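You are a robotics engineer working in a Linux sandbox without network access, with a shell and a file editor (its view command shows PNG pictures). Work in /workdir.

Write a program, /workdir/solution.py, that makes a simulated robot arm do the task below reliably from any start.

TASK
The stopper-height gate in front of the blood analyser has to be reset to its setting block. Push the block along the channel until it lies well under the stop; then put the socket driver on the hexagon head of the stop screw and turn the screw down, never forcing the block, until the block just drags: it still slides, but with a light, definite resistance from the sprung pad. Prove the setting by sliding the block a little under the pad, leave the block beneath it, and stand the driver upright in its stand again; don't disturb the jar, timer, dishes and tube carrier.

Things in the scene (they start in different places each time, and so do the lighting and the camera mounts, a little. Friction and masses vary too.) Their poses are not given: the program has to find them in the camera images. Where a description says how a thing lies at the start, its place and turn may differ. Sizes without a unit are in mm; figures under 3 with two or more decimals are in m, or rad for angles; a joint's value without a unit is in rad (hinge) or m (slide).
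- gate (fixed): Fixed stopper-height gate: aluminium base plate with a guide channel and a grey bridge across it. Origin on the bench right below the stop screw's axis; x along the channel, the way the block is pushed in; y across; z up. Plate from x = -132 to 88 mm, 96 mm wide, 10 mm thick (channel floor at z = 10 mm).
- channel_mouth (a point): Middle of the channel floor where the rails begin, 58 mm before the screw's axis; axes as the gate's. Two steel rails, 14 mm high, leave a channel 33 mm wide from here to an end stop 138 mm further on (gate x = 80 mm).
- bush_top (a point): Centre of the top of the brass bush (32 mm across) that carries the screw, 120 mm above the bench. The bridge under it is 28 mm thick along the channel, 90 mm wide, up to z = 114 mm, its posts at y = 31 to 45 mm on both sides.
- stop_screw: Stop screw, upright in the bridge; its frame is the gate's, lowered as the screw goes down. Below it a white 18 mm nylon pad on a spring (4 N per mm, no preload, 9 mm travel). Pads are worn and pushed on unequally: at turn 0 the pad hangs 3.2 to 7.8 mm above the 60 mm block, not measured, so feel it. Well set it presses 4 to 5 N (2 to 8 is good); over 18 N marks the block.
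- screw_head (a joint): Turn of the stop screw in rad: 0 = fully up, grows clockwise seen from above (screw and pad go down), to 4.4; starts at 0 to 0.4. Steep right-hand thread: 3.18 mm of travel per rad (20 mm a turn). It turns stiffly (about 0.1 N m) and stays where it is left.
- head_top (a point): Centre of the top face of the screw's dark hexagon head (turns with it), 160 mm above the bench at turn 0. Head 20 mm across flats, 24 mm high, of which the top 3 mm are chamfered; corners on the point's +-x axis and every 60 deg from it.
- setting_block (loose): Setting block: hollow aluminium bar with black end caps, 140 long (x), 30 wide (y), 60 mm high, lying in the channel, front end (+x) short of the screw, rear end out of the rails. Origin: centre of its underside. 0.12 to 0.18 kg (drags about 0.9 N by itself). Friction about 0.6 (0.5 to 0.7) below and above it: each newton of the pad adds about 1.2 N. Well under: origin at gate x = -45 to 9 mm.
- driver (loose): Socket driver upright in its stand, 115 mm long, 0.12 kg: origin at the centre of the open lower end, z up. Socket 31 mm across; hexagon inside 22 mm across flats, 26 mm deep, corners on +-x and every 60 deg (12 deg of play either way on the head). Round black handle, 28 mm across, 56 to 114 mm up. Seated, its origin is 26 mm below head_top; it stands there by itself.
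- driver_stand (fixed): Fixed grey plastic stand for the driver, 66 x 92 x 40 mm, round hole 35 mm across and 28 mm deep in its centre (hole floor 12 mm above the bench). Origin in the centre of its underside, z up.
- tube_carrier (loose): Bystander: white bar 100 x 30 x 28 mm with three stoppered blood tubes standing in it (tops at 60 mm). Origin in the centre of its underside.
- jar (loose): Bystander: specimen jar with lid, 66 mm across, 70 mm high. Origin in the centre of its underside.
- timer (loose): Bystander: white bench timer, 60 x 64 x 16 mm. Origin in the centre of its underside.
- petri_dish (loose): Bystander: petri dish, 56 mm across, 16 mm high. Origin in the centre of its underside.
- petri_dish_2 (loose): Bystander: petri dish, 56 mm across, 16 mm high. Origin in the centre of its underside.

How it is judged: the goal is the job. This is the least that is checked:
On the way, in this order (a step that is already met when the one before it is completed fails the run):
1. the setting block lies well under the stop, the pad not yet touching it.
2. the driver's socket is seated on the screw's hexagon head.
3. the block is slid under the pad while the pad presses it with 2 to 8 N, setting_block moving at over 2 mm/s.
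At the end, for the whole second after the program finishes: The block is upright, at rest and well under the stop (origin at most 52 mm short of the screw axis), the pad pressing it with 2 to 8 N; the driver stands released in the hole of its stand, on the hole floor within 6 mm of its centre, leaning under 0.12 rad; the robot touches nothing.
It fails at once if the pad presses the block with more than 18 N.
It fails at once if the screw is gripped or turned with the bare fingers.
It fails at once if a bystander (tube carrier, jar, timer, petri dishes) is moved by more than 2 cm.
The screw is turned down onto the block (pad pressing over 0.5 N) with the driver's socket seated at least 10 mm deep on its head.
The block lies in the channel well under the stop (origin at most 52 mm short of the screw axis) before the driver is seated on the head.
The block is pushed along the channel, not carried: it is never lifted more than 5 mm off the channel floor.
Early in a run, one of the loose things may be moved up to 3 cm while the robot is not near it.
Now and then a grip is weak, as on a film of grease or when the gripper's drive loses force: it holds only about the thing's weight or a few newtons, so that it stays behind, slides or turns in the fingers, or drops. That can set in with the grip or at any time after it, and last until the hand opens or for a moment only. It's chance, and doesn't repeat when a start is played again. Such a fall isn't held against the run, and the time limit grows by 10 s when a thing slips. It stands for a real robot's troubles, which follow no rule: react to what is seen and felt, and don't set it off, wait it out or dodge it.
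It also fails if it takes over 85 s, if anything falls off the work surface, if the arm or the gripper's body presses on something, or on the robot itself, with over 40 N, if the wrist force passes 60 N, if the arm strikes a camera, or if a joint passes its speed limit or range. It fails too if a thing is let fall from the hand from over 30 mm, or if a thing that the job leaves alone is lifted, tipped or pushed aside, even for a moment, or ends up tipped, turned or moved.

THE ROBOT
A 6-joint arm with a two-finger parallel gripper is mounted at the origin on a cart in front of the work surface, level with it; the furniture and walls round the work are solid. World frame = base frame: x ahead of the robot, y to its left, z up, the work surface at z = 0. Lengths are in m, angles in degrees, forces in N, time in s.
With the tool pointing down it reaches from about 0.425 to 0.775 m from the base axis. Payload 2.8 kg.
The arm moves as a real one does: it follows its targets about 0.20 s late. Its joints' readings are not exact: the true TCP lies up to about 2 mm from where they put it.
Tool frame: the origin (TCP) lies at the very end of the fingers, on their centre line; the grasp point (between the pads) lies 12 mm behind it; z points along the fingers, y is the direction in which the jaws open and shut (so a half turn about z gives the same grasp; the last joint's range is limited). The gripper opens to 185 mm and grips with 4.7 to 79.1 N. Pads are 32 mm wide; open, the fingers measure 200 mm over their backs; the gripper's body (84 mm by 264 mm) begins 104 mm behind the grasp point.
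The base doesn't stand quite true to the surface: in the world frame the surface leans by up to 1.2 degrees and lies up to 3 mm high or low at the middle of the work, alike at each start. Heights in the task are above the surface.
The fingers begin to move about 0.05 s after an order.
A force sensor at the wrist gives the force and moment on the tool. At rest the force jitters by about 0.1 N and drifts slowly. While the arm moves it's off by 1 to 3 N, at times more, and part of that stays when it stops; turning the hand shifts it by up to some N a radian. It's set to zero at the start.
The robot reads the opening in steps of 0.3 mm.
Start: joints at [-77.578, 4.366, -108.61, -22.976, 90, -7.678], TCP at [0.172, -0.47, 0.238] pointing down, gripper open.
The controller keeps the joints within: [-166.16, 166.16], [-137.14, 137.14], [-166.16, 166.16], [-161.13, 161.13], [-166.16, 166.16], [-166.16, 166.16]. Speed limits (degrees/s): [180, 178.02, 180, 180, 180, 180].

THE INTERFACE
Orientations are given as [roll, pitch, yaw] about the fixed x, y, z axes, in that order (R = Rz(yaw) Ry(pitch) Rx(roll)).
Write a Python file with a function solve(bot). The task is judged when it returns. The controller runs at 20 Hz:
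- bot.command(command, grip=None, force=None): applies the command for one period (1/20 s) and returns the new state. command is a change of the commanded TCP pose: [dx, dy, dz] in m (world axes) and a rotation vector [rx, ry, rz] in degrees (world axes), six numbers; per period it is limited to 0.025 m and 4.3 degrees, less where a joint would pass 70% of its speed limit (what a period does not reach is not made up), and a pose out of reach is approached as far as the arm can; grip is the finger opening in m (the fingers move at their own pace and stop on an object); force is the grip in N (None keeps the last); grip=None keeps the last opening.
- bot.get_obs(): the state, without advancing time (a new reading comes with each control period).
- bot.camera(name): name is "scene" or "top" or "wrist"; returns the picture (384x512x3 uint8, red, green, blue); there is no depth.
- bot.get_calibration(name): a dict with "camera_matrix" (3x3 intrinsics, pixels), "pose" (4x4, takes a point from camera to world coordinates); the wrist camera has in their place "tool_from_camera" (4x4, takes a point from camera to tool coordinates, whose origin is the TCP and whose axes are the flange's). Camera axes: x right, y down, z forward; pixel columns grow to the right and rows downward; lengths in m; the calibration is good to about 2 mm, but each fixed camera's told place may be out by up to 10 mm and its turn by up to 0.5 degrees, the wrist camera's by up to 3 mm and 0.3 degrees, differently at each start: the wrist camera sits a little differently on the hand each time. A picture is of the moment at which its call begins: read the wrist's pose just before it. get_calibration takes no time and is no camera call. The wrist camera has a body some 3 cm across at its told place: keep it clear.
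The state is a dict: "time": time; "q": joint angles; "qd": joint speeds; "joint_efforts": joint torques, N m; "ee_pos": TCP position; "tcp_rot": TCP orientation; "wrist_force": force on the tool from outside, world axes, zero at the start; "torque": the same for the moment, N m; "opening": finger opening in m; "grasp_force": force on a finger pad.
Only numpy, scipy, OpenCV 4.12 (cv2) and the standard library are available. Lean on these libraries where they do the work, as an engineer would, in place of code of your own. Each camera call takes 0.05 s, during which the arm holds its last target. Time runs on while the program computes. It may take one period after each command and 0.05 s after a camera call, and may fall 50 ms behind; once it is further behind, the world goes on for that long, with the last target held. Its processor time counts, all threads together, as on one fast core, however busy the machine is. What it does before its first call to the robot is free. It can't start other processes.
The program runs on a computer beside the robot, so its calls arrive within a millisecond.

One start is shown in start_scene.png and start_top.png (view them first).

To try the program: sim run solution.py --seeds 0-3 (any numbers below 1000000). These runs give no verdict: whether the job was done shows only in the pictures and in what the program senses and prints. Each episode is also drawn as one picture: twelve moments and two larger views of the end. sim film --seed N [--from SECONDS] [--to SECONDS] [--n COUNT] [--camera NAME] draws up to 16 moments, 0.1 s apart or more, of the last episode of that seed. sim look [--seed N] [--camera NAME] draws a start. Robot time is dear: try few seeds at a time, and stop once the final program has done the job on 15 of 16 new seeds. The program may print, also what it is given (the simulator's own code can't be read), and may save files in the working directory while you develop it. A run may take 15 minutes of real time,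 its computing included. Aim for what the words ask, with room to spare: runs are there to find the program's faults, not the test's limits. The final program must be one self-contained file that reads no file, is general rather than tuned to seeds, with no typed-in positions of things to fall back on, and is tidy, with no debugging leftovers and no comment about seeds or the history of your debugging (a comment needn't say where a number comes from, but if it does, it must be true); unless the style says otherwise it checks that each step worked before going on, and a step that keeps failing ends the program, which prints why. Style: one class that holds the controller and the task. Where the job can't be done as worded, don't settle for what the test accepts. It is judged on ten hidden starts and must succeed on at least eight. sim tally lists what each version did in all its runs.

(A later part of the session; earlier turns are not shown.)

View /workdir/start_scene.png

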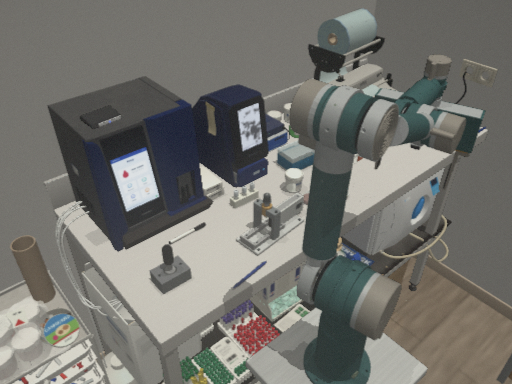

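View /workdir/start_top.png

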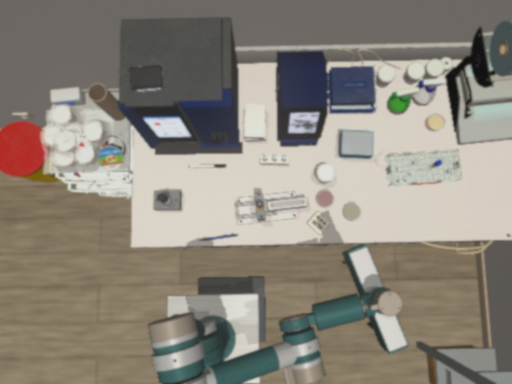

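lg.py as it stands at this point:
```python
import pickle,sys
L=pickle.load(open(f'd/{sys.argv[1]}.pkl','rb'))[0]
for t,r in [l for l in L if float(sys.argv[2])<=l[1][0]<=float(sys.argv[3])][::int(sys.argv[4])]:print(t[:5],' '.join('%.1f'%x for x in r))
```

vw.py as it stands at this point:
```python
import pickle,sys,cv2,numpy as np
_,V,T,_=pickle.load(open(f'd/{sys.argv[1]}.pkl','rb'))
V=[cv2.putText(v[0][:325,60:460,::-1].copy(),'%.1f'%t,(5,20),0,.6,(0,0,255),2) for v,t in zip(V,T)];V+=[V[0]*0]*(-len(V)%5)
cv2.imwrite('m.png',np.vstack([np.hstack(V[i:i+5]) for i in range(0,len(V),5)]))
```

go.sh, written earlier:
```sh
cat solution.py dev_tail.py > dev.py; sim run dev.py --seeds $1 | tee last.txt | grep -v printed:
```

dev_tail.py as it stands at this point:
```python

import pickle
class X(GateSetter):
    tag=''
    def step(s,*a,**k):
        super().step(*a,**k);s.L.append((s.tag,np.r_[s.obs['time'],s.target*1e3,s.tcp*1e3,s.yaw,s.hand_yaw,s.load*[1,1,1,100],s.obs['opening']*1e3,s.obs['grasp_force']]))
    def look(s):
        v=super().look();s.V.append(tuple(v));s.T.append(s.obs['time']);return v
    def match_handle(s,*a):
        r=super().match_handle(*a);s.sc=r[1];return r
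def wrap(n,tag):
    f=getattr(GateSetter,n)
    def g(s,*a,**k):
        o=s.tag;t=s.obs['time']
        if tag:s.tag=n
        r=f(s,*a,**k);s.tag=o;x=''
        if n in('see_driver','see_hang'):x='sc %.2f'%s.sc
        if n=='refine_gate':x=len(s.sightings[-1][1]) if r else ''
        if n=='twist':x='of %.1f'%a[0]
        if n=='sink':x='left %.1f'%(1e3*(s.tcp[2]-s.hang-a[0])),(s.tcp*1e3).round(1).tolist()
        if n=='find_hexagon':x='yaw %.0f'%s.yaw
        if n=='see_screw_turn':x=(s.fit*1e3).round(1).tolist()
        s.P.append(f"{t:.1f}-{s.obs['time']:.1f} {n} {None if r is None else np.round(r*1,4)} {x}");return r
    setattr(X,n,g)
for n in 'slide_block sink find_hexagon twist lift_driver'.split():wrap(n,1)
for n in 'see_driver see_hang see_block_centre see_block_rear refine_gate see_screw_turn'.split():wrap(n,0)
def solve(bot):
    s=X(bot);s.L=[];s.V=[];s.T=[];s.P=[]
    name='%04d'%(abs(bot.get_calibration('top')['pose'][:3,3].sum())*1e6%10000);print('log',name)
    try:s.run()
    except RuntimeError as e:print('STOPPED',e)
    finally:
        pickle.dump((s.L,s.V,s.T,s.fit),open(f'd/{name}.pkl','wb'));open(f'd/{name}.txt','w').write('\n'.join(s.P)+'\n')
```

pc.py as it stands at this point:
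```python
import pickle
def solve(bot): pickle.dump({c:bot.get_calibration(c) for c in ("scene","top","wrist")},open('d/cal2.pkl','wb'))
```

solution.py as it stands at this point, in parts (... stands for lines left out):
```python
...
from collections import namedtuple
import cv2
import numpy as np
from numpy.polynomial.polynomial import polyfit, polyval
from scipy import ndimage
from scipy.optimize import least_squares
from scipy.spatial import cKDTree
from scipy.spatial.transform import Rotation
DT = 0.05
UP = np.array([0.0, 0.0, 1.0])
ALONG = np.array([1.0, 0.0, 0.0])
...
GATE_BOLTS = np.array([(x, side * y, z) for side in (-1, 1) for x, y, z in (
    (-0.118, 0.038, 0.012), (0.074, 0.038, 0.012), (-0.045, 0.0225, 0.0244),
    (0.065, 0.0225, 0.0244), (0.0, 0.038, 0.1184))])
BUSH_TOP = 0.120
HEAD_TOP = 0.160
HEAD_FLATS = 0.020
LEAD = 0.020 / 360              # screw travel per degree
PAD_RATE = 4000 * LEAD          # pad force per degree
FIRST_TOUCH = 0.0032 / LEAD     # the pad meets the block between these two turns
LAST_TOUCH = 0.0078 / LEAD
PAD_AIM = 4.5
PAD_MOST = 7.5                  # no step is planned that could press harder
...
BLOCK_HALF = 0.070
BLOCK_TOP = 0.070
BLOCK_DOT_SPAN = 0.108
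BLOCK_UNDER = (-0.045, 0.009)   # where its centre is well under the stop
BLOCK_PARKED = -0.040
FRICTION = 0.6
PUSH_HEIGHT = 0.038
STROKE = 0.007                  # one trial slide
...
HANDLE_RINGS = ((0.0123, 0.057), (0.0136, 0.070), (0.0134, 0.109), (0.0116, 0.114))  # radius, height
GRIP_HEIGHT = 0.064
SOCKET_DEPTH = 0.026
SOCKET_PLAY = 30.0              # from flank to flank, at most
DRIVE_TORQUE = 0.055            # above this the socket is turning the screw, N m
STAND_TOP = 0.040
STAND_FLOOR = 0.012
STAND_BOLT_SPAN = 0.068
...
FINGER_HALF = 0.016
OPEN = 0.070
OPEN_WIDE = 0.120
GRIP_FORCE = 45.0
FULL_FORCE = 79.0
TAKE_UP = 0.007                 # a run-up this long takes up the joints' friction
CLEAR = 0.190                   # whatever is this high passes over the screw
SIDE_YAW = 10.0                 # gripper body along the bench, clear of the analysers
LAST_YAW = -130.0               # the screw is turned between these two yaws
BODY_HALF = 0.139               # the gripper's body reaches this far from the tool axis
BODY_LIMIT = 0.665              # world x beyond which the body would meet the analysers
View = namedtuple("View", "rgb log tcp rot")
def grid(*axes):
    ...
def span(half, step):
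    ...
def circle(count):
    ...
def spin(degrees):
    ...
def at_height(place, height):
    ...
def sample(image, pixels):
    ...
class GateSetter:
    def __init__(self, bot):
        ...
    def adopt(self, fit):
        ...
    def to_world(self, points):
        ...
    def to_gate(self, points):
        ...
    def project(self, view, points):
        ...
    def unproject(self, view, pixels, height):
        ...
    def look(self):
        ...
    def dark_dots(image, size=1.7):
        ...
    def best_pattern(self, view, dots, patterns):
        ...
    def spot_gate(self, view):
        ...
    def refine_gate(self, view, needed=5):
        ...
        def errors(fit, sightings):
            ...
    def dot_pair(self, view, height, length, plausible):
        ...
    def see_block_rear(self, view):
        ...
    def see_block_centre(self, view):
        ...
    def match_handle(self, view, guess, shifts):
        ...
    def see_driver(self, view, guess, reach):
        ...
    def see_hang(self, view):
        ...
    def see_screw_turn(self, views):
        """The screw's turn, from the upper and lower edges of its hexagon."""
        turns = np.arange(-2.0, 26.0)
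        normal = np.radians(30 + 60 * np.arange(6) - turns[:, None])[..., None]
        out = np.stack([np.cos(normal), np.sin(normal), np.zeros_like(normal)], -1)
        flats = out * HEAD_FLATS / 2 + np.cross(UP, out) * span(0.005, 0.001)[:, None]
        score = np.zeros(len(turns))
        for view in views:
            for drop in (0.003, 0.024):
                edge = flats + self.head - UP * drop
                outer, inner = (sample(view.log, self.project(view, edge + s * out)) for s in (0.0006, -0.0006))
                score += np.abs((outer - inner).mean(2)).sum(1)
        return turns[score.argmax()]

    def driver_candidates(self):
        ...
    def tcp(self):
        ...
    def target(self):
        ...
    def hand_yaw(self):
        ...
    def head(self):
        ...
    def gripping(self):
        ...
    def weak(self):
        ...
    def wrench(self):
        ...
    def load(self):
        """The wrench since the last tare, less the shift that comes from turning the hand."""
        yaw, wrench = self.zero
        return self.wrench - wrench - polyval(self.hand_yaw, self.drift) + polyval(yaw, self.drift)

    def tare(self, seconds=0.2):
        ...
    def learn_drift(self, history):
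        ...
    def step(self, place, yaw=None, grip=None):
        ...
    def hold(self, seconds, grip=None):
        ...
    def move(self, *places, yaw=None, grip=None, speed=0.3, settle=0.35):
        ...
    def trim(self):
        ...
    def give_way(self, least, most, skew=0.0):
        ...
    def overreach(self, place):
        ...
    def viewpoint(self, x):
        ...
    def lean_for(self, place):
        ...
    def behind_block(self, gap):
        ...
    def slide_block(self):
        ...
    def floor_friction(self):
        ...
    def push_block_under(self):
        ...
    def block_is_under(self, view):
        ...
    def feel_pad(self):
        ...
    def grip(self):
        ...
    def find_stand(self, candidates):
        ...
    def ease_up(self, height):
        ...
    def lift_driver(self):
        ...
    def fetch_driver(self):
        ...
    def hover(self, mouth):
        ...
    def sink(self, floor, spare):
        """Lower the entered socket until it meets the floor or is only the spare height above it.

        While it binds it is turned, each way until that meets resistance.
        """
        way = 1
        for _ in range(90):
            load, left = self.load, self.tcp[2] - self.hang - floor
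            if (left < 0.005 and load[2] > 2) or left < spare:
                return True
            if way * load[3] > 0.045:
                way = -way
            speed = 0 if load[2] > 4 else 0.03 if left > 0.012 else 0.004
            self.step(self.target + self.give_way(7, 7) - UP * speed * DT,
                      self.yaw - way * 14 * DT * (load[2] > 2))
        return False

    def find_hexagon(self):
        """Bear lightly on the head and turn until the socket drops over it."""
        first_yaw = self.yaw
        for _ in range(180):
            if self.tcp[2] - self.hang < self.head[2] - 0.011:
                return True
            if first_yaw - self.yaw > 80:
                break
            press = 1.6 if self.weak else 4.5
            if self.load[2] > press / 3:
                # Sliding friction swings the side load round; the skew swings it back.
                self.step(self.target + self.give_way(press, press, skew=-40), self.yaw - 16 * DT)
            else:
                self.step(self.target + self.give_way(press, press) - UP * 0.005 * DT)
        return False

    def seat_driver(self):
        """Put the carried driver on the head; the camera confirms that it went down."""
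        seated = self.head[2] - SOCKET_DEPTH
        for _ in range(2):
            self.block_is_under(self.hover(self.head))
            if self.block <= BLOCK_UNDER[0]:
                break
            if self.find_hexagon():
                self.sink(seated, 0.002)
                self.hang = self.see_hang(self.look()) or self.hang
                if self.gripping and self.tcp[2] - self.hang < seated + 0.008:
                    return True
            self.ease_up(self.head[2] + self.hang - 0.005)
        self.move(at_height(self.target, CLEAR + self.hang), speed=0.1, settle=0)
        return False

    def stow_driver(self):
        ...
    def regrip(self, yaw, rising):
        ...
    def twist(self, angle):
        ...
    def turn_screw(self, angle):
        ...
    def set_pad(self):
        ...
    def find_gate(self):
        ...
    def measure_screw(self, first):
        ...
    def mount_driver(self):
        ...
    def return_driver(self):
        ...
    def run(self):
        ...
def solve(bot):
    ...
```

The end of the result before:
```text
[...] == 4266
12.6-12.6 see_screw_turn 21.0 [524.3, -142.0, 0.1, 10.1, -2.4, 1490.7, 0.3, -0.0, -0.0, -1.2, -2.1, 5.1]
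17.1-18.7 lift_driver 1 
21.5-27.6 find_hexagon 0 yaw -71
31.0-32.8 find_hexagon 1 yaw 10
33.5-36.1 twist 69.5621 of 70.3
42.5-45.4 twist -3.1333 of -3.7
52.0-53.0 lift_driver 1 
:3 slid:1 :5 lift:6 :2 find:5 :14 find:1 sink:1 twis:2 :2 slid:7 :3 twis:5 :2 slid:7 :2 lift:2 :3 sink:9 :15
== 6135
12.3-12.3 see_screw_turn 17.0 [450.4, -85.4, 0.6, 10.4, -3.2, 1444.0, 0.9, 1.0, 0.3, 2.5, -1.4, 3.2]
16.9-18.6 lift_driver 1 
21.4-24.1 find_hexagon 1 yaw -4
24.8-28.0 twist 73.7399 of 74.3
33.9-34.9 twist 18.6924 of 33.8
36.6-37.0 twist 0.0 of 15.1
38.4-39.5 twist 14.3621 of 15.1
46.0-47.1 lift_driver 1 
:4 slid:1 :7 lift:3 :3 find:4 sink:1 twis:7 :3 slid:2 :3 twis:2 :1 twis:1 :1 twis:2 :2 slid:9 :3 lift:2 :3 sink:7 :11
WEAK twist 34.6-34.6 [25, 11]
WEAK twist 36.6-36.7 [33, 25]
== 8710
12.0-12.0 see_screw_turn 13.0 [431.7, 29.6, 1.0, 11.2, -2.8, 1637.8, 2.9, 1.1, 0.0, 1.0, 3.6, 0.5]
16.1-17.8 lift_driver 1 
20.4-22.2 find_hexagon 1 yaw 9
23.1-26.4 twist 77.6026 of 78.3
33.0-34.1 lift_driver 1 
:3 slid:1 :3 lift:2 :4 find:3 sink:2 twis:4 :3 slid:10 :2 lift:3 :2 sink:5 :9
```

```bash
cd /workdir; grep hang d/4266.txt; python3 lg.py 4266 21.5 28.5 3; echo; python3 lg.py 4266 42.5 45.4 4; echo;  python3 lg.py 4266 57 58.2 1; python3 lg.py 9897 21.7 23.7 3; python3 vw.py 4266; sim film --seed 0 --from 27.5 --to 33.5 --n 12
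```

View /workdir/m.png

```text
17.6-17.6 see_hang 0.065 sc 0.67
20.1-20.1 see_hang 0.065 sc 0.61
29.6-29.6 see_hang 0.064 sc 0.62
33.5-33.5 see_hang 0.065 sc 0.65
52.5-52.5 see_hang 0.064 sc 0.63
54.8-54.8 see_hang 0.064 sc 0.62
 21.5 0.0 0.0 226.8 0.0 0.1 226.5 10.0 10.0 -0.0 -0.2 -0.9 0.1 27.1 45.0
find_ 21.6 0.0 -0.0 225.5 0.0 0.1 226.4 10.0 10.0 -0.1 -0.2 -0.0 -0.0 27.1 45.0
find_ 21.8 0.0 0.0 224.3 0.0 0.1 225.4 10.0 10.0 0.0 0.0 0.1 -1.4 27.1 45.0
find_ 21.9 0.0 0.0 223.0 0.0 0.2 224.1 10.0 10.0 0.0 0.1 0.1 -0.2 27.1 45.0
find_ 22.1 0.0 0.0 221.7 0.0 0.2 222.9 10.0 10.0 -0.1 -0.2 0.0 -0.4 27.1 45.0
find_ 22.2 0.0 0.0 220.4 0.0 0.2 221.6 10.0 10.0 0.1 -0.2 0.0 1.5 27.1 45.0
find_ 22.4 0.0 0.0 219.1 -0.0 0.2 220.4 10.0 10.0 -0.1 -0.2 0.3 -0.4 27.1 45.0
find_ 22.6 0.0 0.0 218.2 -0.1 -0.0 219.4 9.2 10.0 -0.1 0.2 1.8 0.2 27.1 45.0
find_ 22.7 -0.0 0.0 217.6 -0.1 -0.1 218.5 7.6 9.4 -1.0 -0.3 2.3 2.3 27.1 45.0
find_ 22.9 -0.0 0.0 217.4 -0.2 -0.1 217.9 5.2 7.9 -1.1 0.3 4.1 4.3 27.1 45.0
find_ 23.0 -0.1 0.0 217.3 -0.2 -0.1 217.6 2.8 5.8 -1.2 0.1 4.2 7.3 27.1 45.0
find_ 23.1 -0.1 0.1 217.3 -0.2 -0.0 217.3 0.4 3.4 -1.6 -0.2 4.7 8.5 27.1 45.0
find_ 23.3 -0.1 0.1 217.4 -0.2 0.1 217.2 -2.0 1.0 -2.1 -0.1 4.4 9.1 27.1 45.0
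find_ 23.4 -0.2 0.2 217.3 -0.1 0.1 217.1 -4.4 -1.4 -2.7 -0.9 4.1 9.3 27.1 45.0
find_ 23.6 -0.3 0.2 217.3 -0.1 0.2 216.9 -6.8 -3.8 -2.8 -0.7 4.0 9.6 27.1 45.0
find_ 23.8 -0.5 0.3 217.2 -0.1 0.4 216.8 -9.2 -6.2 -2.7 -1.2 3.3 9.8 27.1 45.0
find_ 23.9 -0.6 0.3 217.1 -0.0 0.4 216.7 -11.6 -8.6 -3.0 -0.5 2.9 10.9 27.1 45.0
find_ 24.1 -0.7 0.3 216.9 -0.2 0.5 216.5 -14.0 -11.0 -1.5 -1.2 3.0 9.1 27.1 45.0
find_ 24.2 -0.8 0.3 216.7 -0.3 0.5 216.4 -16.4 -13.4 -1.2 -0.9 3.3 9.9 27.1 45.0
find_ 24.4 -0.8 0.3 216.6 -0.3 0.5 216.3 -18.8 -15.8 -0.2 -1.5 3.3 9.5 27.1 45.0
find_ 24.5 -0.8 0.3 216.5 -0.3 0.5 216.2 -21.2 -18.2 -0.7 -0.8 3.6 10.3 27.1 45.0
find_ 24.6 -0.8 0.3 216.4 -0.4 0.5 216.0 -23.6 -20.6 -0.2 -1.0 3.3 10.5 27.1 45.0
find_ 24.8 -0.8 0.3 216.2 -0.4 0.5 215.9 -26.0 -23.0 -0.2 -0.6 3.1 10.2 27.1 45.0
find_ 24.9 -0.8 0.3 216.1 -0.4 0.5 215.8 -28.4 -25.4 0.9 -0.7 3.3 9.2 27.1 45.0
find_ 25.1 -0.8 0.3 216.0 -0.5 0.5 215.6 -30.8 -27.8 1.2 -0.7 3.3 9.3 27.1 45.0
find_ 25.2 -0.8 0.3 215.8 -0.5 0.5 215.5 -33.2 -30.2 1.4 -0.8 3.2 9.5 27.1 45.0
find_ 25.4 -0.8 0.2 215.7 -0.6 0.5 215.4 -35.6 -32.6 1.7 -0.2 3.4 9.7 27.1 45.0
find_ 25.6 -0.8 0.1 215.6 -0.7 0.4 215.2 -38.0 -35.0 2.0 -0.6 3.0 9.4 27.1 45.0
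find_ 25.7 -0.7 0.1 215.4 -0.7 0.4 215.1 -40.4 -37.4 2.7 -0.4 3.3 8.8 27.1 45.0
find_ 25.9 -0.6 -0.0 215.3 -0.8 0.3 214.9 -42.8 -39.8 3.0 -0.1 3.7 10.0 27.1 45.0
find_ 26.0 -0.5 -0.1 215.2 -0.8 0.3 214.8 -45.2 -42.2 3.3 0.4 3.6 9.3 27.1 45.0
find_ 26.1 -0.4 -0.2 215.1 -0.9 0.3 214.7 -47.6 -44.6 3.7 0.4 3.5 8.9 27.1 45.0
find_ 26.3 -0.2 -0.3 214.9 -0.9 0.2 214.6 -50.0 -47.1 3.5 0.4 3.8 9.2 27.1 45.0
find_ 26.4 -0.1 -0.4 214.8 -1.0 0.2 214.4 -52.4 -49.5 3.6 0.4 3.2 9.8 27.1 45.0
find_ 26.6 0.1 -0.5 214.7 -0.9 0.1 214.3 -54.8 -51.9 3.5 0.8 3.0 10.7 27.1 45.0
find_ 26.8 0.2 -0.5 214.5 -0.7 0.0 214.2 -57.2 -54.2 1.6 1.5 3.1 9.3 27.1 45.0
find_ 26.9 0.3 -0.5 214.3 -0.6 -0.1 214.0 -59.6 -56.6 1.0 1.8 3.0 9.8 27.1 45.0
find_ 27.1 0.4 -0.5 214.1 -0.5 -0.1 213.9 -62.0 -59.0 0.1 2.9 3.7 8.4 27.1 45.0
find_ 27.2 0.4 -0.4 214.0 -0.3 -0.1 213.8 -64.4 -61.4 -0.5 2.8 3.4 10.2 27.1 45.0
find_ 27.4 0.5 -0.3 213.9 -0.2 -0.0 213.6 -66.8 -63.8 -1.0 2.6 3.5 9.6 27.1 45.0
find_ 27.5 0.5 -0.1 213.7 -0.1 0.0 213.5 -69.2 -66.2 -1.4 2.3 3.2 10.3 27.1 45.0
 27.6 0.5 -0.0 215.7 -0.0 0.1 213.4 -70.8 -68.6 -1.8 1.9 3.2 9.1 27.1 45.0
 27.8 0.4 0.1 221.7 0.1 0.3 213.2 -70.8 -70.2 -1.7 -0.2 6.4 8.7 27.1 45.0
 27.9 0.3 -0.2 225.9 1.1 1.6 214.9 -70.8 -70.7 -2.7 -7.7 -7.4 2.1 27.1 45.0
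 28.1 0.2 -0.3 230.0 1.1 1.3 221.1 -70.1 -70.8 -0.3 0.0 -1.3 1.4 27.1 45.0
 28.2 0.1 -0.1 231.3 0.8 0.1 227.3 -63.5 -69.7 -0.5 0.2 -0.1 -0.5 27.1 45.0
 28.4 -0.0 -0.0 233.9 0.9 0.3 229.5 -52.4 -64.2 -0.3 0.1 -0.3 0.4 27.1 45.0

 42.5 0.0 0.0 193.0 0.1 0.2 192.4 -111.5 -111.4 -0.1 -0.3 -0.9 1.7 27.1 45.0
twist 42.7 0.0 0.0 193.0 0.1 0.2 192.4 -107.8 -110.4 -0.2 -0.0 -1.0 -0.9 27.1 45.0
twist 42.9 0.0 0.0 193.0 0.2 0.2 192.4 -105.3 -107.8 -0.2 0.0 -1.2 0.1 27.1 45.0
twist 43.1 0.0 0.0 193.0 0.2 0.2 192.4 -102.8 -105.2 0.1 0.1 -1.3 -0.3 27.1 45.0
twist 43.3 0.0 0.0 193.0 0.2 0.2 192.3 -100.2 -102.6 -0.1 -0.1 -1.3 -0.2 27.1 45.0
twist 43.5 0.0 0.0 193.0 0.2 0.2 192.4 -97.6 -100.0 -0.4 -0.2 -1.5 -1.1 27.1 45.0
twist 43.7 0.0 0.0 193.0 0.2 0.2 192.6 -95.0 -97.5 -0.1 0.2 -1.4 -0.5 27.1 45.0
twist 43.9 0.0 0.0 193.0 0.2 0.2 192.7 -92.4 -94.9 -0.4 -0.0 -1.0 -0.8 27.1 45.0
twist 44.1 0.0 0.0 193.0 0.2 0.2 192.7 -89.8 -92.3 -0.4 -0.1 -1.1 0.9 27.1 45.0
twist 44.3 0.0 0.0 193.0 0.2 0.2 192.7 -87.2 -89.7 -0.2 0.1 -1.1 -0.2 27.1 45.0
twist 44.5 0.0 0.0 193.0 0.1 -0.1 192.8 -84.7 -87.1 -0.5 0.9 -1.3 -1.2 27.1 45.0
twist 44.7 -0.0 0.1 193.0 0.1 -0.0 192.8 -82.1 -84.5 -0.3 2.4 -1.8 -2.2 27.1 45.0
twist 44.9 -0.1 0.3 193.0 0.0 -0.1 192.9 -79.8 -81.9 -0.9 3.7 -1.6 -8.9 27.1 45.0
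twist 45.1 -0.1 0.5 193.0 -0.0 -0.2 192.9 -79.5 -80.1 -0.7 3.9 1.6 -8.9 27.1 45.0
twist 45.3 -0.1 0.5 193.0 0.0 -0.3 193.3 -79.5 -79.5 -0.4 -0.1 0.0 -0.4 47.7 0.0

sink 57.0 234.4 126.3 80.4 234.3 126.5 86.6 10.0 10.0 0.0 0.1 0.2 -0.2 27.1 45.0
sink 57.0 234.4 126.3 79.9 234.2 126.5 84.8 10.0 10.0 0.2 -0.1 0.0 0.0 27.1 45.0
sink 57.1 234.4 126.3 79.4 234.2 126.6 83.1 10.0 10.0 0.5 -0.2 -0.2 -0.2 27.1 45.0
sink 57.1 234.4 126.3 78.9 234.2 126.7 81.5 10.0 10.0 0.0 0.3 0.1 1.6 27.1 45.0
sink 57.2 234.4 126.3 78.5 234.2 126.8 80.4 10.0 10.0 0.1 -0.1 -0.5 1.0 27.1 45.0
sink 57.2 234.4 126.3 78.0 234.2 126.7 79.6 10.0 10.0 -0.2 -0.1 -0.4 1.2 27.1 45.0
sink 57.3 234.4 126.3 77.5 234.2 126.6 79.1 10.0 10.0 -0.0 -0.2 -0.1 0.6 27.1 45.0
sink 57.4 234.4 126.3 77.0 234.2 126.5 78.6 10.0 10.0 0.0 -0.1 -0.0 -0.2 27.1 45.0
sink 57.4 234.4 126.3 76.5 234.2 126.4 78.2 10.0 10.0 0.1 0.1 -0.1 -1.3 27.1 45.0
sink 57.5 234.4 126.3 76.0 234.2 126.4 77.7 10.0 10.0 0.1 0.0 0.0 0.2 27.1 45.0
sink 57.5 234.4 126.3 75.5 234.2 126.4 77.2 10.0 10.0 0.1 -0.1 0.2 -0.3 27.1 45.0
sink 57.5 234.4 126.3 75.1 234.2 126.4 76.7 10.0 10.0 0.1 -0.1 -0.1 0.0 27.1 45.0
sink 57.6 234.4 126.3 74.6 234.2 126.4 76.2 10.0 10.0 -0.1 -0.1 -0.1 -0.6 27.1 45.0
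sink 57.6 234.4 126.3 74.1 234.2 126.4 75.7 10.0 10.0 -0.3 -0.1 -0.0 0.1 27.1 45.0
sink 57.7 234.4 126.3 73.6 234.3 125.9 75.6 10.0 10.0 -1.4 2.4 8.9 -0.0 27.1 45.0
 57.8 234.4 126.3 73.6 234.5 125.4 75.6 10.0 10.0 -1.9 4.1 14.2 -0.3 27.1 45.0
 57.8 234.4 126.3 73.6 234.5 125.7 75.0 10.0 10.0 0.3 -0.4 1.5 -1.5 31.2 0.0
 57.9 234.4 126.3 73.6 234.4 126.2 74.1 10.0 10.0 0.1 -0.1 1.4 -0.4 38.7 0.0
 57.9 234.4 126.3 73.6 234.4 126.6 73.6 10.0 10.0 -0.2 -0.0 1.1 0.1 47.7 0.0
 58.0 234.4 126.3 73.6 234.4 126.6 73.3 10.0 10.0 -0.2 0.1 1.1 0.3 56.8 0.0
 58.0 234.4 126.3 73.6 234.4 126.6 73.3 10.0 10.1 -0.1 -0.0 1.1 0.9 64.9 0.0
 58.0 234.4 126.3 73.6 234.4 126.6 73.3 10.0 10.1 -0.2 -0.0 1.2 0.7 68.3 0.0
 58.1 234.4 126.3 73.6 234.4 126.5 73.3 10.0 10.0 0.1 0.0 1.1 0.2 69.3 0.0
 58.2 234.4 126.3 76.5 234.4 126.5 73.3 10.0 10.0 -0.0 -0.1 1.2 -0.7 69.9 0.0
find_ 21.7 -0.0 -0.0 221.9 -0.0 0.2 222.9 10.0 10.0 -0.0 0.1 -0.2 0.4 27.1 44.9
find_ 21.9 -0.0 -0.0 220.6 -0.1 0.2 221.7 10.0 10.0 0.2 -0.4 0.7 0.2 27.1 44.9
find_ 22.0 0.0 -0.0 219.4 -0.1 -0.1 220.8 10.0 10.0 0.1 -0.2 2.3 -0.0 27.1 44.9
find_ 22.1 0.0 -0.0 219.3 -0.1 -0.4 220.2 7.6 9.8 0.5 0.3 5.3 0.7 27.1 44.9
find_ 22.3 -0.0 -0.0 219.4 -0.1 -0.3 219.6 5.2 8.0 0.9 -0.8 5.4 2.6 27.1 44.9
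find_ 22.4 -0.0 -0.0 219.3 -0.1 -0.1 219.1 2.8 5.8 -0.3 -2.6 3.1 1.9 27.1 44.9
find_ 22.6 -0.1 -0.1 219.1 -0.1 -0.1 218.9 0.4 3.4 -0.5 -2.5 2.2 2.3 27.1 44.9
find_ 22.8 -0.2 -0.2 218.8 -0.1 -0.0 218.6 -2.0 1.0 -0.5 -3.0 2.7 1.3 27.1 44.9
find_ 22.9 -0.3 -0.3 218.6 -0.1 0.1 218.2 -4.4 -1.4 -0.4 -2.9 2.1 0.4 27.1 44.9
find_ 23.1 -0.4 -0.4 218.3 -0.1 0.1 217.8 -6.8 -3.8 -0.6 -2.2 1.9 -0.1 27.1 44.9
find_ 23.2 -0.4 -0.5 217.4 -0.1 0.1 217.4 -7.6 -6.1 0.1 -1.5 1.3 -0.3 27.1 44.9
find_ 23.4 -0.4 -0.5 216.3 -0.1 0.0 216.7 -7.6 -7.2 -0.1 -1.4 1.2 0.4 27.1 44.9
find_ 23.5 -0.4 -0.5 215.1 -0.1 -0.0 215.6 -7.6 -7.5 0.1 -1.0 0.9 -1.1 27.1 44.9
find_ 23.6 -0.4 -0.6 213.9 -0.2 -0.1 214.5 -7.6 -7.6 -0.4 -0.7 0.7 -0.0 27.1 44.9
picture: /workdir/pics/part_0_0.png
```

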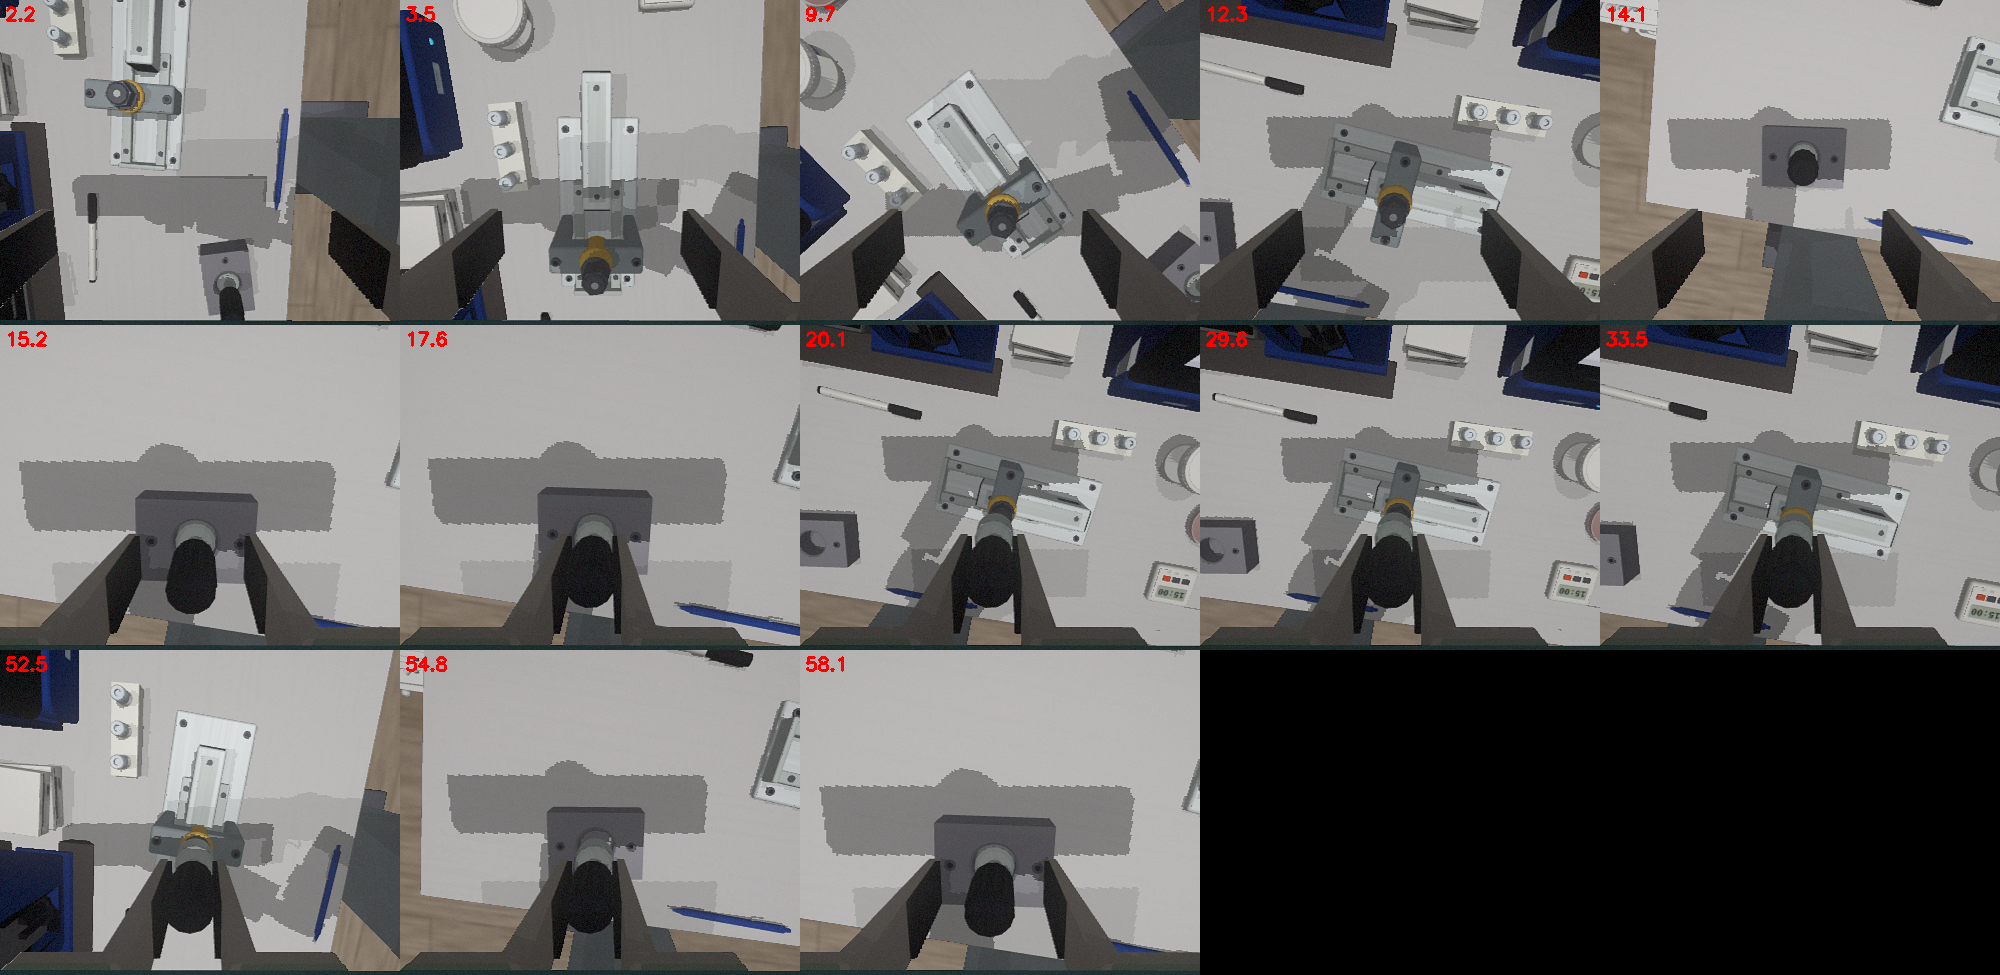

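```bash
cd /workdir; python3 - <<'E'
s=open('solution.py').read()
def R(a,b):
    global s
    assert s.count(a)==1,a
    s=s.replace(a,b)
def F(name,nxt,new):
    global s
    i=s.index('    def '+name+'(');j=s.index(nxt,i+10);s=s[:i]+new.lstrip('\n')+'\n'+s[j:]
F('find_hexagon','    def seat_driver','''
    def find_hexagon(self):
        """Bear lightly on the head and turn until the socket drops over it.

        A socket that catches a corner would drive the screw, so it is turned back at once.
        """
        first_yaw, way, firmest, torque = self.yaw, 1, 3.8, 0.0
        for _ in range(180):
            if self.tcp[2] - self.hang < self.head[2] - 0.011:
                return True
            if abs(first_yaw - self.yaw) > 60:
                break
            load = self.load
            torque = (torque + load[3]) / 2
            press = 1.6 if self.weak else firmest
            if way * torque > 0.05:
                way, firmest = -way, max(0.85 * firmest, 2.5)
                self.step(self.target, self.hand_yaw)
            elif load[2] > press / 3:
                # Sliding friction swings the side load round; the skew swings it back.
                self.step(self.target + self.give_way(press, press, skew=-40 * way), self.yaw - way * 16 * DT)
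            else:
                self.step(self.target + self.give_way(press, press) - UP * 0.005 * DT)
        return False
''')
R("speed = 0 if load[2] > 4 else 0.03 if left > 0.012 else 0.004","speed = 0.03 if load[2] < 4 and left > 0.011 else 0")
R("        return self.wrench - wrench - polyval(self.hand_yaw, self.drift) + polyval(yaw, self.drift)","""        then, now = polyval(np.clip([yaw, self.hand_yaw], LAST_YAW - 15, SIDE_YAW + 15), self.drift).T
        return self.wrench - wrench - (now - then)""")
open('solution.py','w').write(s)
s=open('dev_tail.py').read()
# development only: check the counted turn against the head's height and hexagon after the job
s=s.replace("    try:s.run()\n","""    try:
        s.run()
        if CHECK and s.obs['time']<75:
            print('end %.1f'%s.obs['time'],'mu %.2f'%s.floor_friction());s.move([0,.03,.19],grip=.12,settle=.6);v=s.look()
            d,_=s.dark_dots(-v.log,2.6);zs=np.arange(.145,.163,.0001);e=cKDTree(d).query(s.project(v,zs[:,None]*UP))[0];print('turn by height %.0f'%((.16-zs[e.argmin()])/LEAD),'block',s.see_block_centre(v))
""").replace("import pickle","import pickle\nCHECK=1")
open('dev_tail.py','w').write(s)
E
sh go.sh 13,11,25 "hexagon|None|refine_gate 0|lift_driver 0|sink 0"
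```

View /workdir/pics/part_0_0.png

```text
seed 13: ran (59.8 s)
  peaks (forces smoothed over 0.04 s; joint_speed as a share of its limit): {'wrist_N': 6.17, 'joint_speed': 0.42}
    log 4266
    31.8 s: screw at 91 deg, pad presses -0.0 N
    39.1 s: screw at 124 deg, pad presses -0.0 N
    46.4 s: screw at 152 deg, pad presses 4.1 N
    done: block at x = -18 mm, driver in its stand
    end 56.8 mu 0.56
    turn by height 121 block -0.01813461566902736
seed 11: ran (61.5 s)
  peaks (forces smoothed over 0.04 s; joint_speed as a share of its limit): {'wrist_N': 9.61, 'joint_speed': 0.42}
    log 0324
    34.2 s: screw at 91 deg, pad presses 0.2 N
    41.6 s: screw at 124 deg, pad presses 3.9 N
    48.2 s: screw at 126 deg, pad presses 4.2 N
    done: block at x = -18 mm, driver in its stand
    end 58.6 mu 0.64
    turn by height 97 block -0.018114329976100747
seed 25: ran (51.4 s)
  peaks (forces smoothed over 0.04 s; joint_speed as a share of its limit): {'wrist_N': 5.5, 'joint_speed': 0.42}
    log 8606
    31.2 s: screw at 91 deg, pad presses 4.0 N
    37.8 s: screw at 92 deg, pad presses 4.3 N
    done: block at x = -23 mm, driver in its stand
    end 48.3 mu 0.50
    turn by height 63 block -0.023746647997138513
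seed 11 drawn, picture: /workdir/pics/film_17_11.png
seed 13 drawn, picture: /workdir/pics/film_17_13.png
seed 25 drawn, picture: /workdir/pics/film_17_25.png
3 run
== 4266
21.5-24.6 find_hexagon 1 yaw 19
:3 slid:1 :5 lift:6 :2 find:5 sink:1 twis:2 :2 slid:2 :3 twis:2 :2 slid:1 :3 twis:2 :3 slid:6 :3 lift:2 :3 sink:2 :3
WEAK sink 55.5-55.6 [14, 11, 11]
== 0324
20.7-26.8 find_hexagon 1 yaw 22
:3 slid:1 :4 lift:5 :3 find:7 sink:3 twis:2 :3 slid:3 :3 twis:2 :2 slid:10 :2 twis:2 :2 slid:10 :3 lift:3 :3 sink:5 :8
== 8606
21.6-23.5 find_hexagon 1 yaw 10
:3 slid:1 :2 lift:2 :3 find:1 sink:1 twis:4 :3 slid:5 :3 twis:2 :3 slid:5 :3 lift:2 :3 sink:3 :6
```

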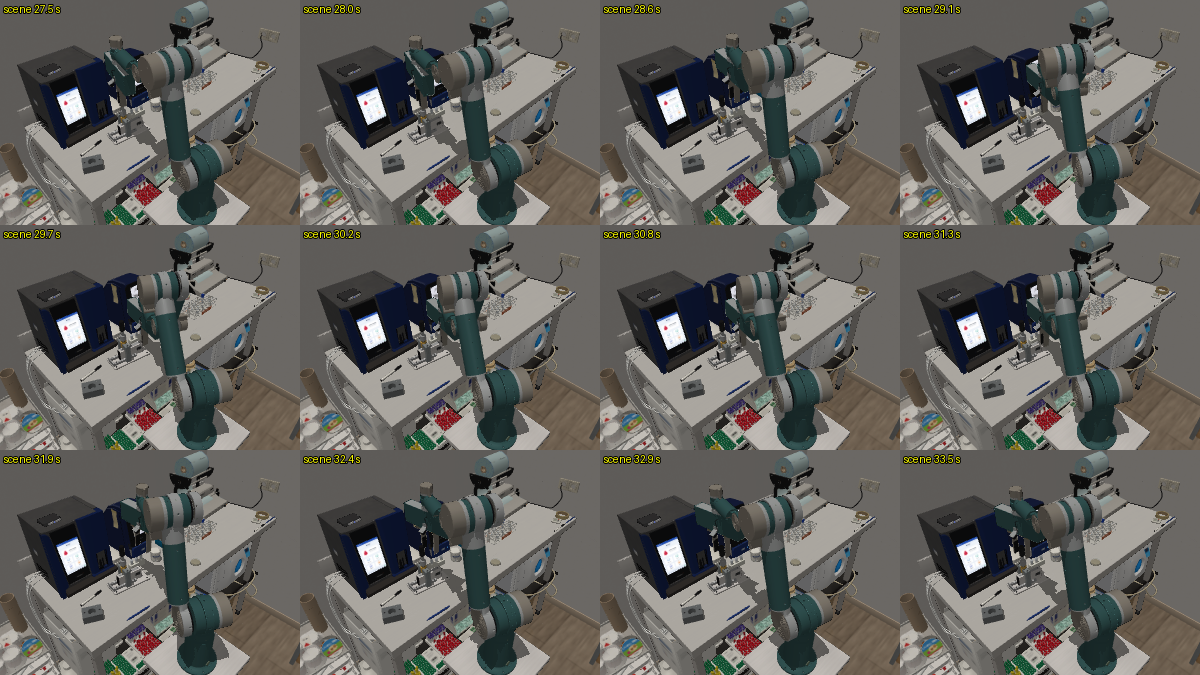

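```bash
cd /workdir; cat > a7.py <<'E'
import pickle,sys,inspect
src=open('solution.py').read().replace("np.arange(-2.0, 26.0)","self.turn+np.arange(-30.,30)");exec(src)
cal=pickle.load(open('d/cal2.pkl','rb'))
class B:
    def get_obs(s):return dict(ee_pos=[0,0,0],tcp_rot=[0,0,0])
    def get_calibration(s,n):return cal[n]
for n,t in (('4266',152),('0324',126),('8606',92)):
    L,V,T,fit=pickle.load(open(f'd/{n}.pkl','rb'));V=[View(*v) for v in V];s=GateSetter(B());s.adopt(fit)
    for v,tt in [(v,11) for v,x in zip(V,T) if 3<x<13]+[(V[-1],t)]:
        s.turn=tt;d,_=s.dark_dots(-v.log,2.6);zs=np.arange(.145,.166,.0001);e=cKDTree(d).query(s.project(v,zs[:,None]*UP))[0]
        print(n,tt,'height %.0f'%((.16-zs[e.argmin()])/LEAD),'hex',s.see_screw_turn([v]))
E
python3 a7.py; python3 lg.py 0324 21.4 26.8 3; echo; python3 lg.py 4266 54.4 55.9 2; tail -4 d/4266.txt
```

```text
4266 11 height 25 hex 23.0
4266 11 height 16 hex 20.0
4266 11 height 13 hex 21.0
4266 152 height 121 hex 147.0
0324 11 height 18 hex 22.0
0324 11 height 16 hex 23.0
0324 11 height 0 hex 22.0
0324 126 height 97 hex 125.0
8606 11 height 7 hex 2.0
8606 11 height 11 hex 1.0
8606 11 height -7 hex 3.0
8606 92 height 63 hex 88.0
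find_ 21.4 0.0 0.0 221.2 -0.0 0.1 222.4 10.0 10.0 -0.0 -0.0 0.1 0.5 27.1 45.0
find_ 21.6 -0.0 0.0 220.0 -0.1 0.1 221.2 10.0 10.0 0.0 0.0 -0.0 -1.1 27.1 45.0
find_ 21.7 0.0 0.0 218.9 -0.1 -0.1 220.3 10.0 10.0 -0.2 0.3 1.9 -1.2 27.1 45.0
find_ 21.9 0.0 0.0 218.8 -0.1 -0.3 219.5 7.6 9.8 -0.6 0.1 2.5 0.8 27.1 45.0
find_ 22.0 -0.0 0.0 218.7 -0.1 -0.3 219.1 5.2 8.1 -1.1 0.0 4.0 4.8 27.1 45.0
find_ 22.1 -0.0 0.0 218.7 -0.1 -0.2 218.8 6.6 5.8 -1.5 -1.0 3.8 5.4 27.1 45.0
find_ 22.3 -0.0 -0.1 218.8 -0.1 -0.2 218.7 9.0 6.1 -1.2 -0.8 3.8 -1.7 27.1 45.0
find_ 22.4 -0.1 -0.1 218.9 -0.2 -0.1 218.6 11.4 8.3 -1.4 -1.4 2.8 -5.7 27.1 45.0
find_ 22.6 -0.1 -0.1 218.8 -0.1 -0.1 218.6 8.3 10.3 -1.4 -1.2 2.7 -5.7 27.1 45.0
find_ 22.8 -0.2 -0.1 218.8 -0.1 -0.1 218.5 5.9 8.9 -1.6 -1.0 2.5 5.9 27.1 45.0
find_ 22.9 -0.2 -0.1 218.8 -0.1 -0.1 218.5 7.4 6.6 -1.7 -1.4 1.3 8.2 27.1 45.0
find_ 23.1 -0.2 -0.2 218.7 -0.1 -0.1 218.5 9.8 6.9 -1.4 -0.9 1.3 -0.3 27.1 45.0
find_ 23.2 -0.2 -0.3 218.5 -0.2 -0.1 218.5 12.2 9.1 -1.7 -1.0 2.2 -7.7 27.1 45.0
find_ 23.4 -0.3 -0.3 218.6 -0.2 -0.1 218.3 7.5 10.2 -1.1 -1.3 4.1 -2.9 27.1 45.0
find_ 23.5 -0.3 -0.3 218.8 -0.2 -0.1 218.3 5.1 8.2 -1.2 -1.2 3.4 9.1 27.1 45.0
find_ 23.6 -0.3 -0.3 218.8 -0.1 -0.1 218.3 9.8 7.1 -1.1 -1.1 2.7 6.3 27.1 45.0
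find_ 23.8 -0.3 -0.4 218.9 -0.3 -0.1 218.3 12.2 9.1 -0.3 -1.0 2.5 -6.9 27.1 45.0
find_ 23.9 -0.3 -0.4 218.8 -0.3 -0.1 218.2 10.7 11.5 0.0 -1.5 0.9 -4.5 27.1 45.0
find_ 24.1 -0.3 -0.4 218.1 -0.3 -0.1 218.2 9.9 11.3 0.1 -1.5 0.8 -0.3 27.1 45.0
find_ 24.2 -0.4 -0.5 217.9 -0.3 -0.2 218.1 8.3 10.3 -0.3 -1.1 6.2 6.8 27.1 45.0
find_ 24.4 -0.3 -0.5 218.2 -0.3 -0.2 217.9 11.9 9.6 0.0 -1.1 7.3 4.6 27.1 45.0
find_ 24.6 -0.3 -0.5 218.8 -0.3 -0.1 217.8 14.3 11.3 -0.1 -1.4 4.9 -4.5 27.1 45.0
find_ 24.7 -0.3 -0.5 218.9 -0.3 -0.1 217.8 12.8 13.6 -0.5 -1.6 1.5 -3.4 27.1 45.0
find_ 24.9 -0.4 -0.6 218.8 -0.3 -0.1 217.8 10.4 13.3 -0.7 -1.5 1.3 3.3 27.1 45.0
find_ 25.0 -0.4 -0.6 218.7 -0.3 -0.1 217.8 11.8 11.1 -0.2 -1.5 0.5 8.5 27.1 45.0
find_ 25.1 -0.4 -0.7 217.7 -0.3 -0.1 217.7 11.8 11.0 -0.3 -1.9 0.0 4.7 27.1 45.0
find_ 25.3 -0.4 -0.7 216.6 -0.3 -0.1 217.7 11.8 11.5 -0.3 -1.2 2.5 1.7 27.1 45.0
find_ 25.4 -0.4 -0.7 216.7 -0.3 -0.9 217.6 14.2 12.1 0.3 3.6 4.5 -2.4 27.1 45.0
find_ 25.6 -0.5 -0.6 217.0 -0.2 -0.9 217.2 16.6 13.8 0.4 2.8 5.2 -1.9 27.1 45.0
find_ 25.8 -0.6 -0.5 217.2 -0.2 -0.7 216.8 19.0 16.1 0.7 0.9 2.5 -2.1 27.1 45.0
find_ 25.9 -0.6 -0.5 217.2 -0.4 -0.5 216.6 21.4 18.4 1.2 0.4 0.4 -0.5 27.1 45.0
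find_ 26.1 -0.5 -0.5 216.2 -0.5 -0.4 216.5 21.4 20.4 0.7 -0.4 0.5 0.2 27.1 45.0
find_ 26.2 -0.5 -0.5 215.4 -0.5 -0.3 216.2 22.2 21.2 0.9 -0.4 0.7 1.1 27.1 45.0
find_ 26.4 -0.5 -0.5 214.5 -0.5 -0.3 215.4 22.2 21.8 1.0 -0.4 0.6 1.2 27.1 45.0
find_ 26.5 -0.5 -0.5 213.5 -0.5 -0.3 214.4 22.2 22.1 1.2 -0.5 0.8 2.1 27.1 45.0
find_ 26.6 -0.5 -0.5 212.5 -0.5 -0.3 213.4 22.2 22.2 1.0 -0.3 0.7 1.8 27.1 45.0
find_ 26.8 -0.4 -0.5 211.6 -0.5 -0.3 212.4 22.2 22.2 1.2 -0.1 0.9 -0.5 27.1 45.0

sink 54.4 234.4 126.3 82.9 234.3 126.5 89.1 10.0 10.0 -0.5 -0.3 -0.2 1.2 27.1 45.0
sink 54.5 234.4 126.3 79.3 234.3 126.5 85.6 10.0 10.0 0.2 -0.2 0.1 1.1 27.1 45.0
sink 54.6 234.4 126.3 78.8 234.3 126.6 82.0 10.0 10.0 -0.1 -0.1 -0.6 -0.4 27.1 45.0
sink 54.7 234.4 126.3 78.2 234.4 126.9 79.4 10.0 10.0 0.1 0.0 -0.3 0.8 27.1 45.0
sink 54.8 234.4 126.3 77.6 234.5 126.7 78.5 10.0 10.0 -0.1 0.2 -0.3 -0.2 27.1 45.0
sink 54.9 234.4 126.3 77.0 234.6 126.5 77.9 10.0 10.0 -0.2 0.1 -0.0 1.0 27.1 45.0
sink 55.0 234.4 126.3 76.5 234.6 126.5 77.3 10.0 10.0 -0.1 0.3 0.1 0.1 27.1 45.0
sink 55.1 234.4 126.3 75.9 234.5 126.5 76.7 10.0 10.0 -0.0 0.0 -0.1 1.0 27.1 45.0
sink 55.2 234.4 126.3 75.4 234.5 126.5 76.1 10.0 10.0 -0.2 -0.0 -0.3 1.1 27.1 45.0
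sink 55.3 234.4 126.3 74.8 234.5 126.5 75.5 10.0 10.0 -0.4 -0.2 -0.1 2.6 27.1 45.0
sink 55.4 234.4 126.3 74.2 234.5 126.5 74.9 10.0 10.0 -0.3 -0.1 -0.2 1.1 27.1 45.0
sink 55.5 234.4 126.3 73.6 234.5 126.5 74.3 10.0 10.0 -0.5 0.8 1.8 1.4 27.8 14.3
 55.6 234.4 126.4 73.4 234.6 126.3 74.0 10.0 10.0 -0.1 0.3 2.0 0.6 27.8 10.6
 55.7 234.4 126.4 73.4 234.5 126.5 73.4 10.0 10.0 -0.0 0.0 1.1 1.7 39.3 0.0
 55.8 234.4 126.4 73.4 234.5 126.6 73.1 10.0 10.0 -0.1 0.0 1.2 1.2 57.4 0.0
 55.9 234.4 126.4 73.4 234.5 126.6 73.1 10.0 10.0 -0.1 0.0 1.1 0.8 68.3 0.0
52.3-52.3 see_hang 0.063 sc 0.58
53.8-55.5 sink 1 ('left -0.8', [234.5, 126.3, 74.2])
56.0-56.0 see_driver [0.2344 0.1265 0.012 ] sc 0.89
58.5-58.5 see_block_centre -0.0181
```

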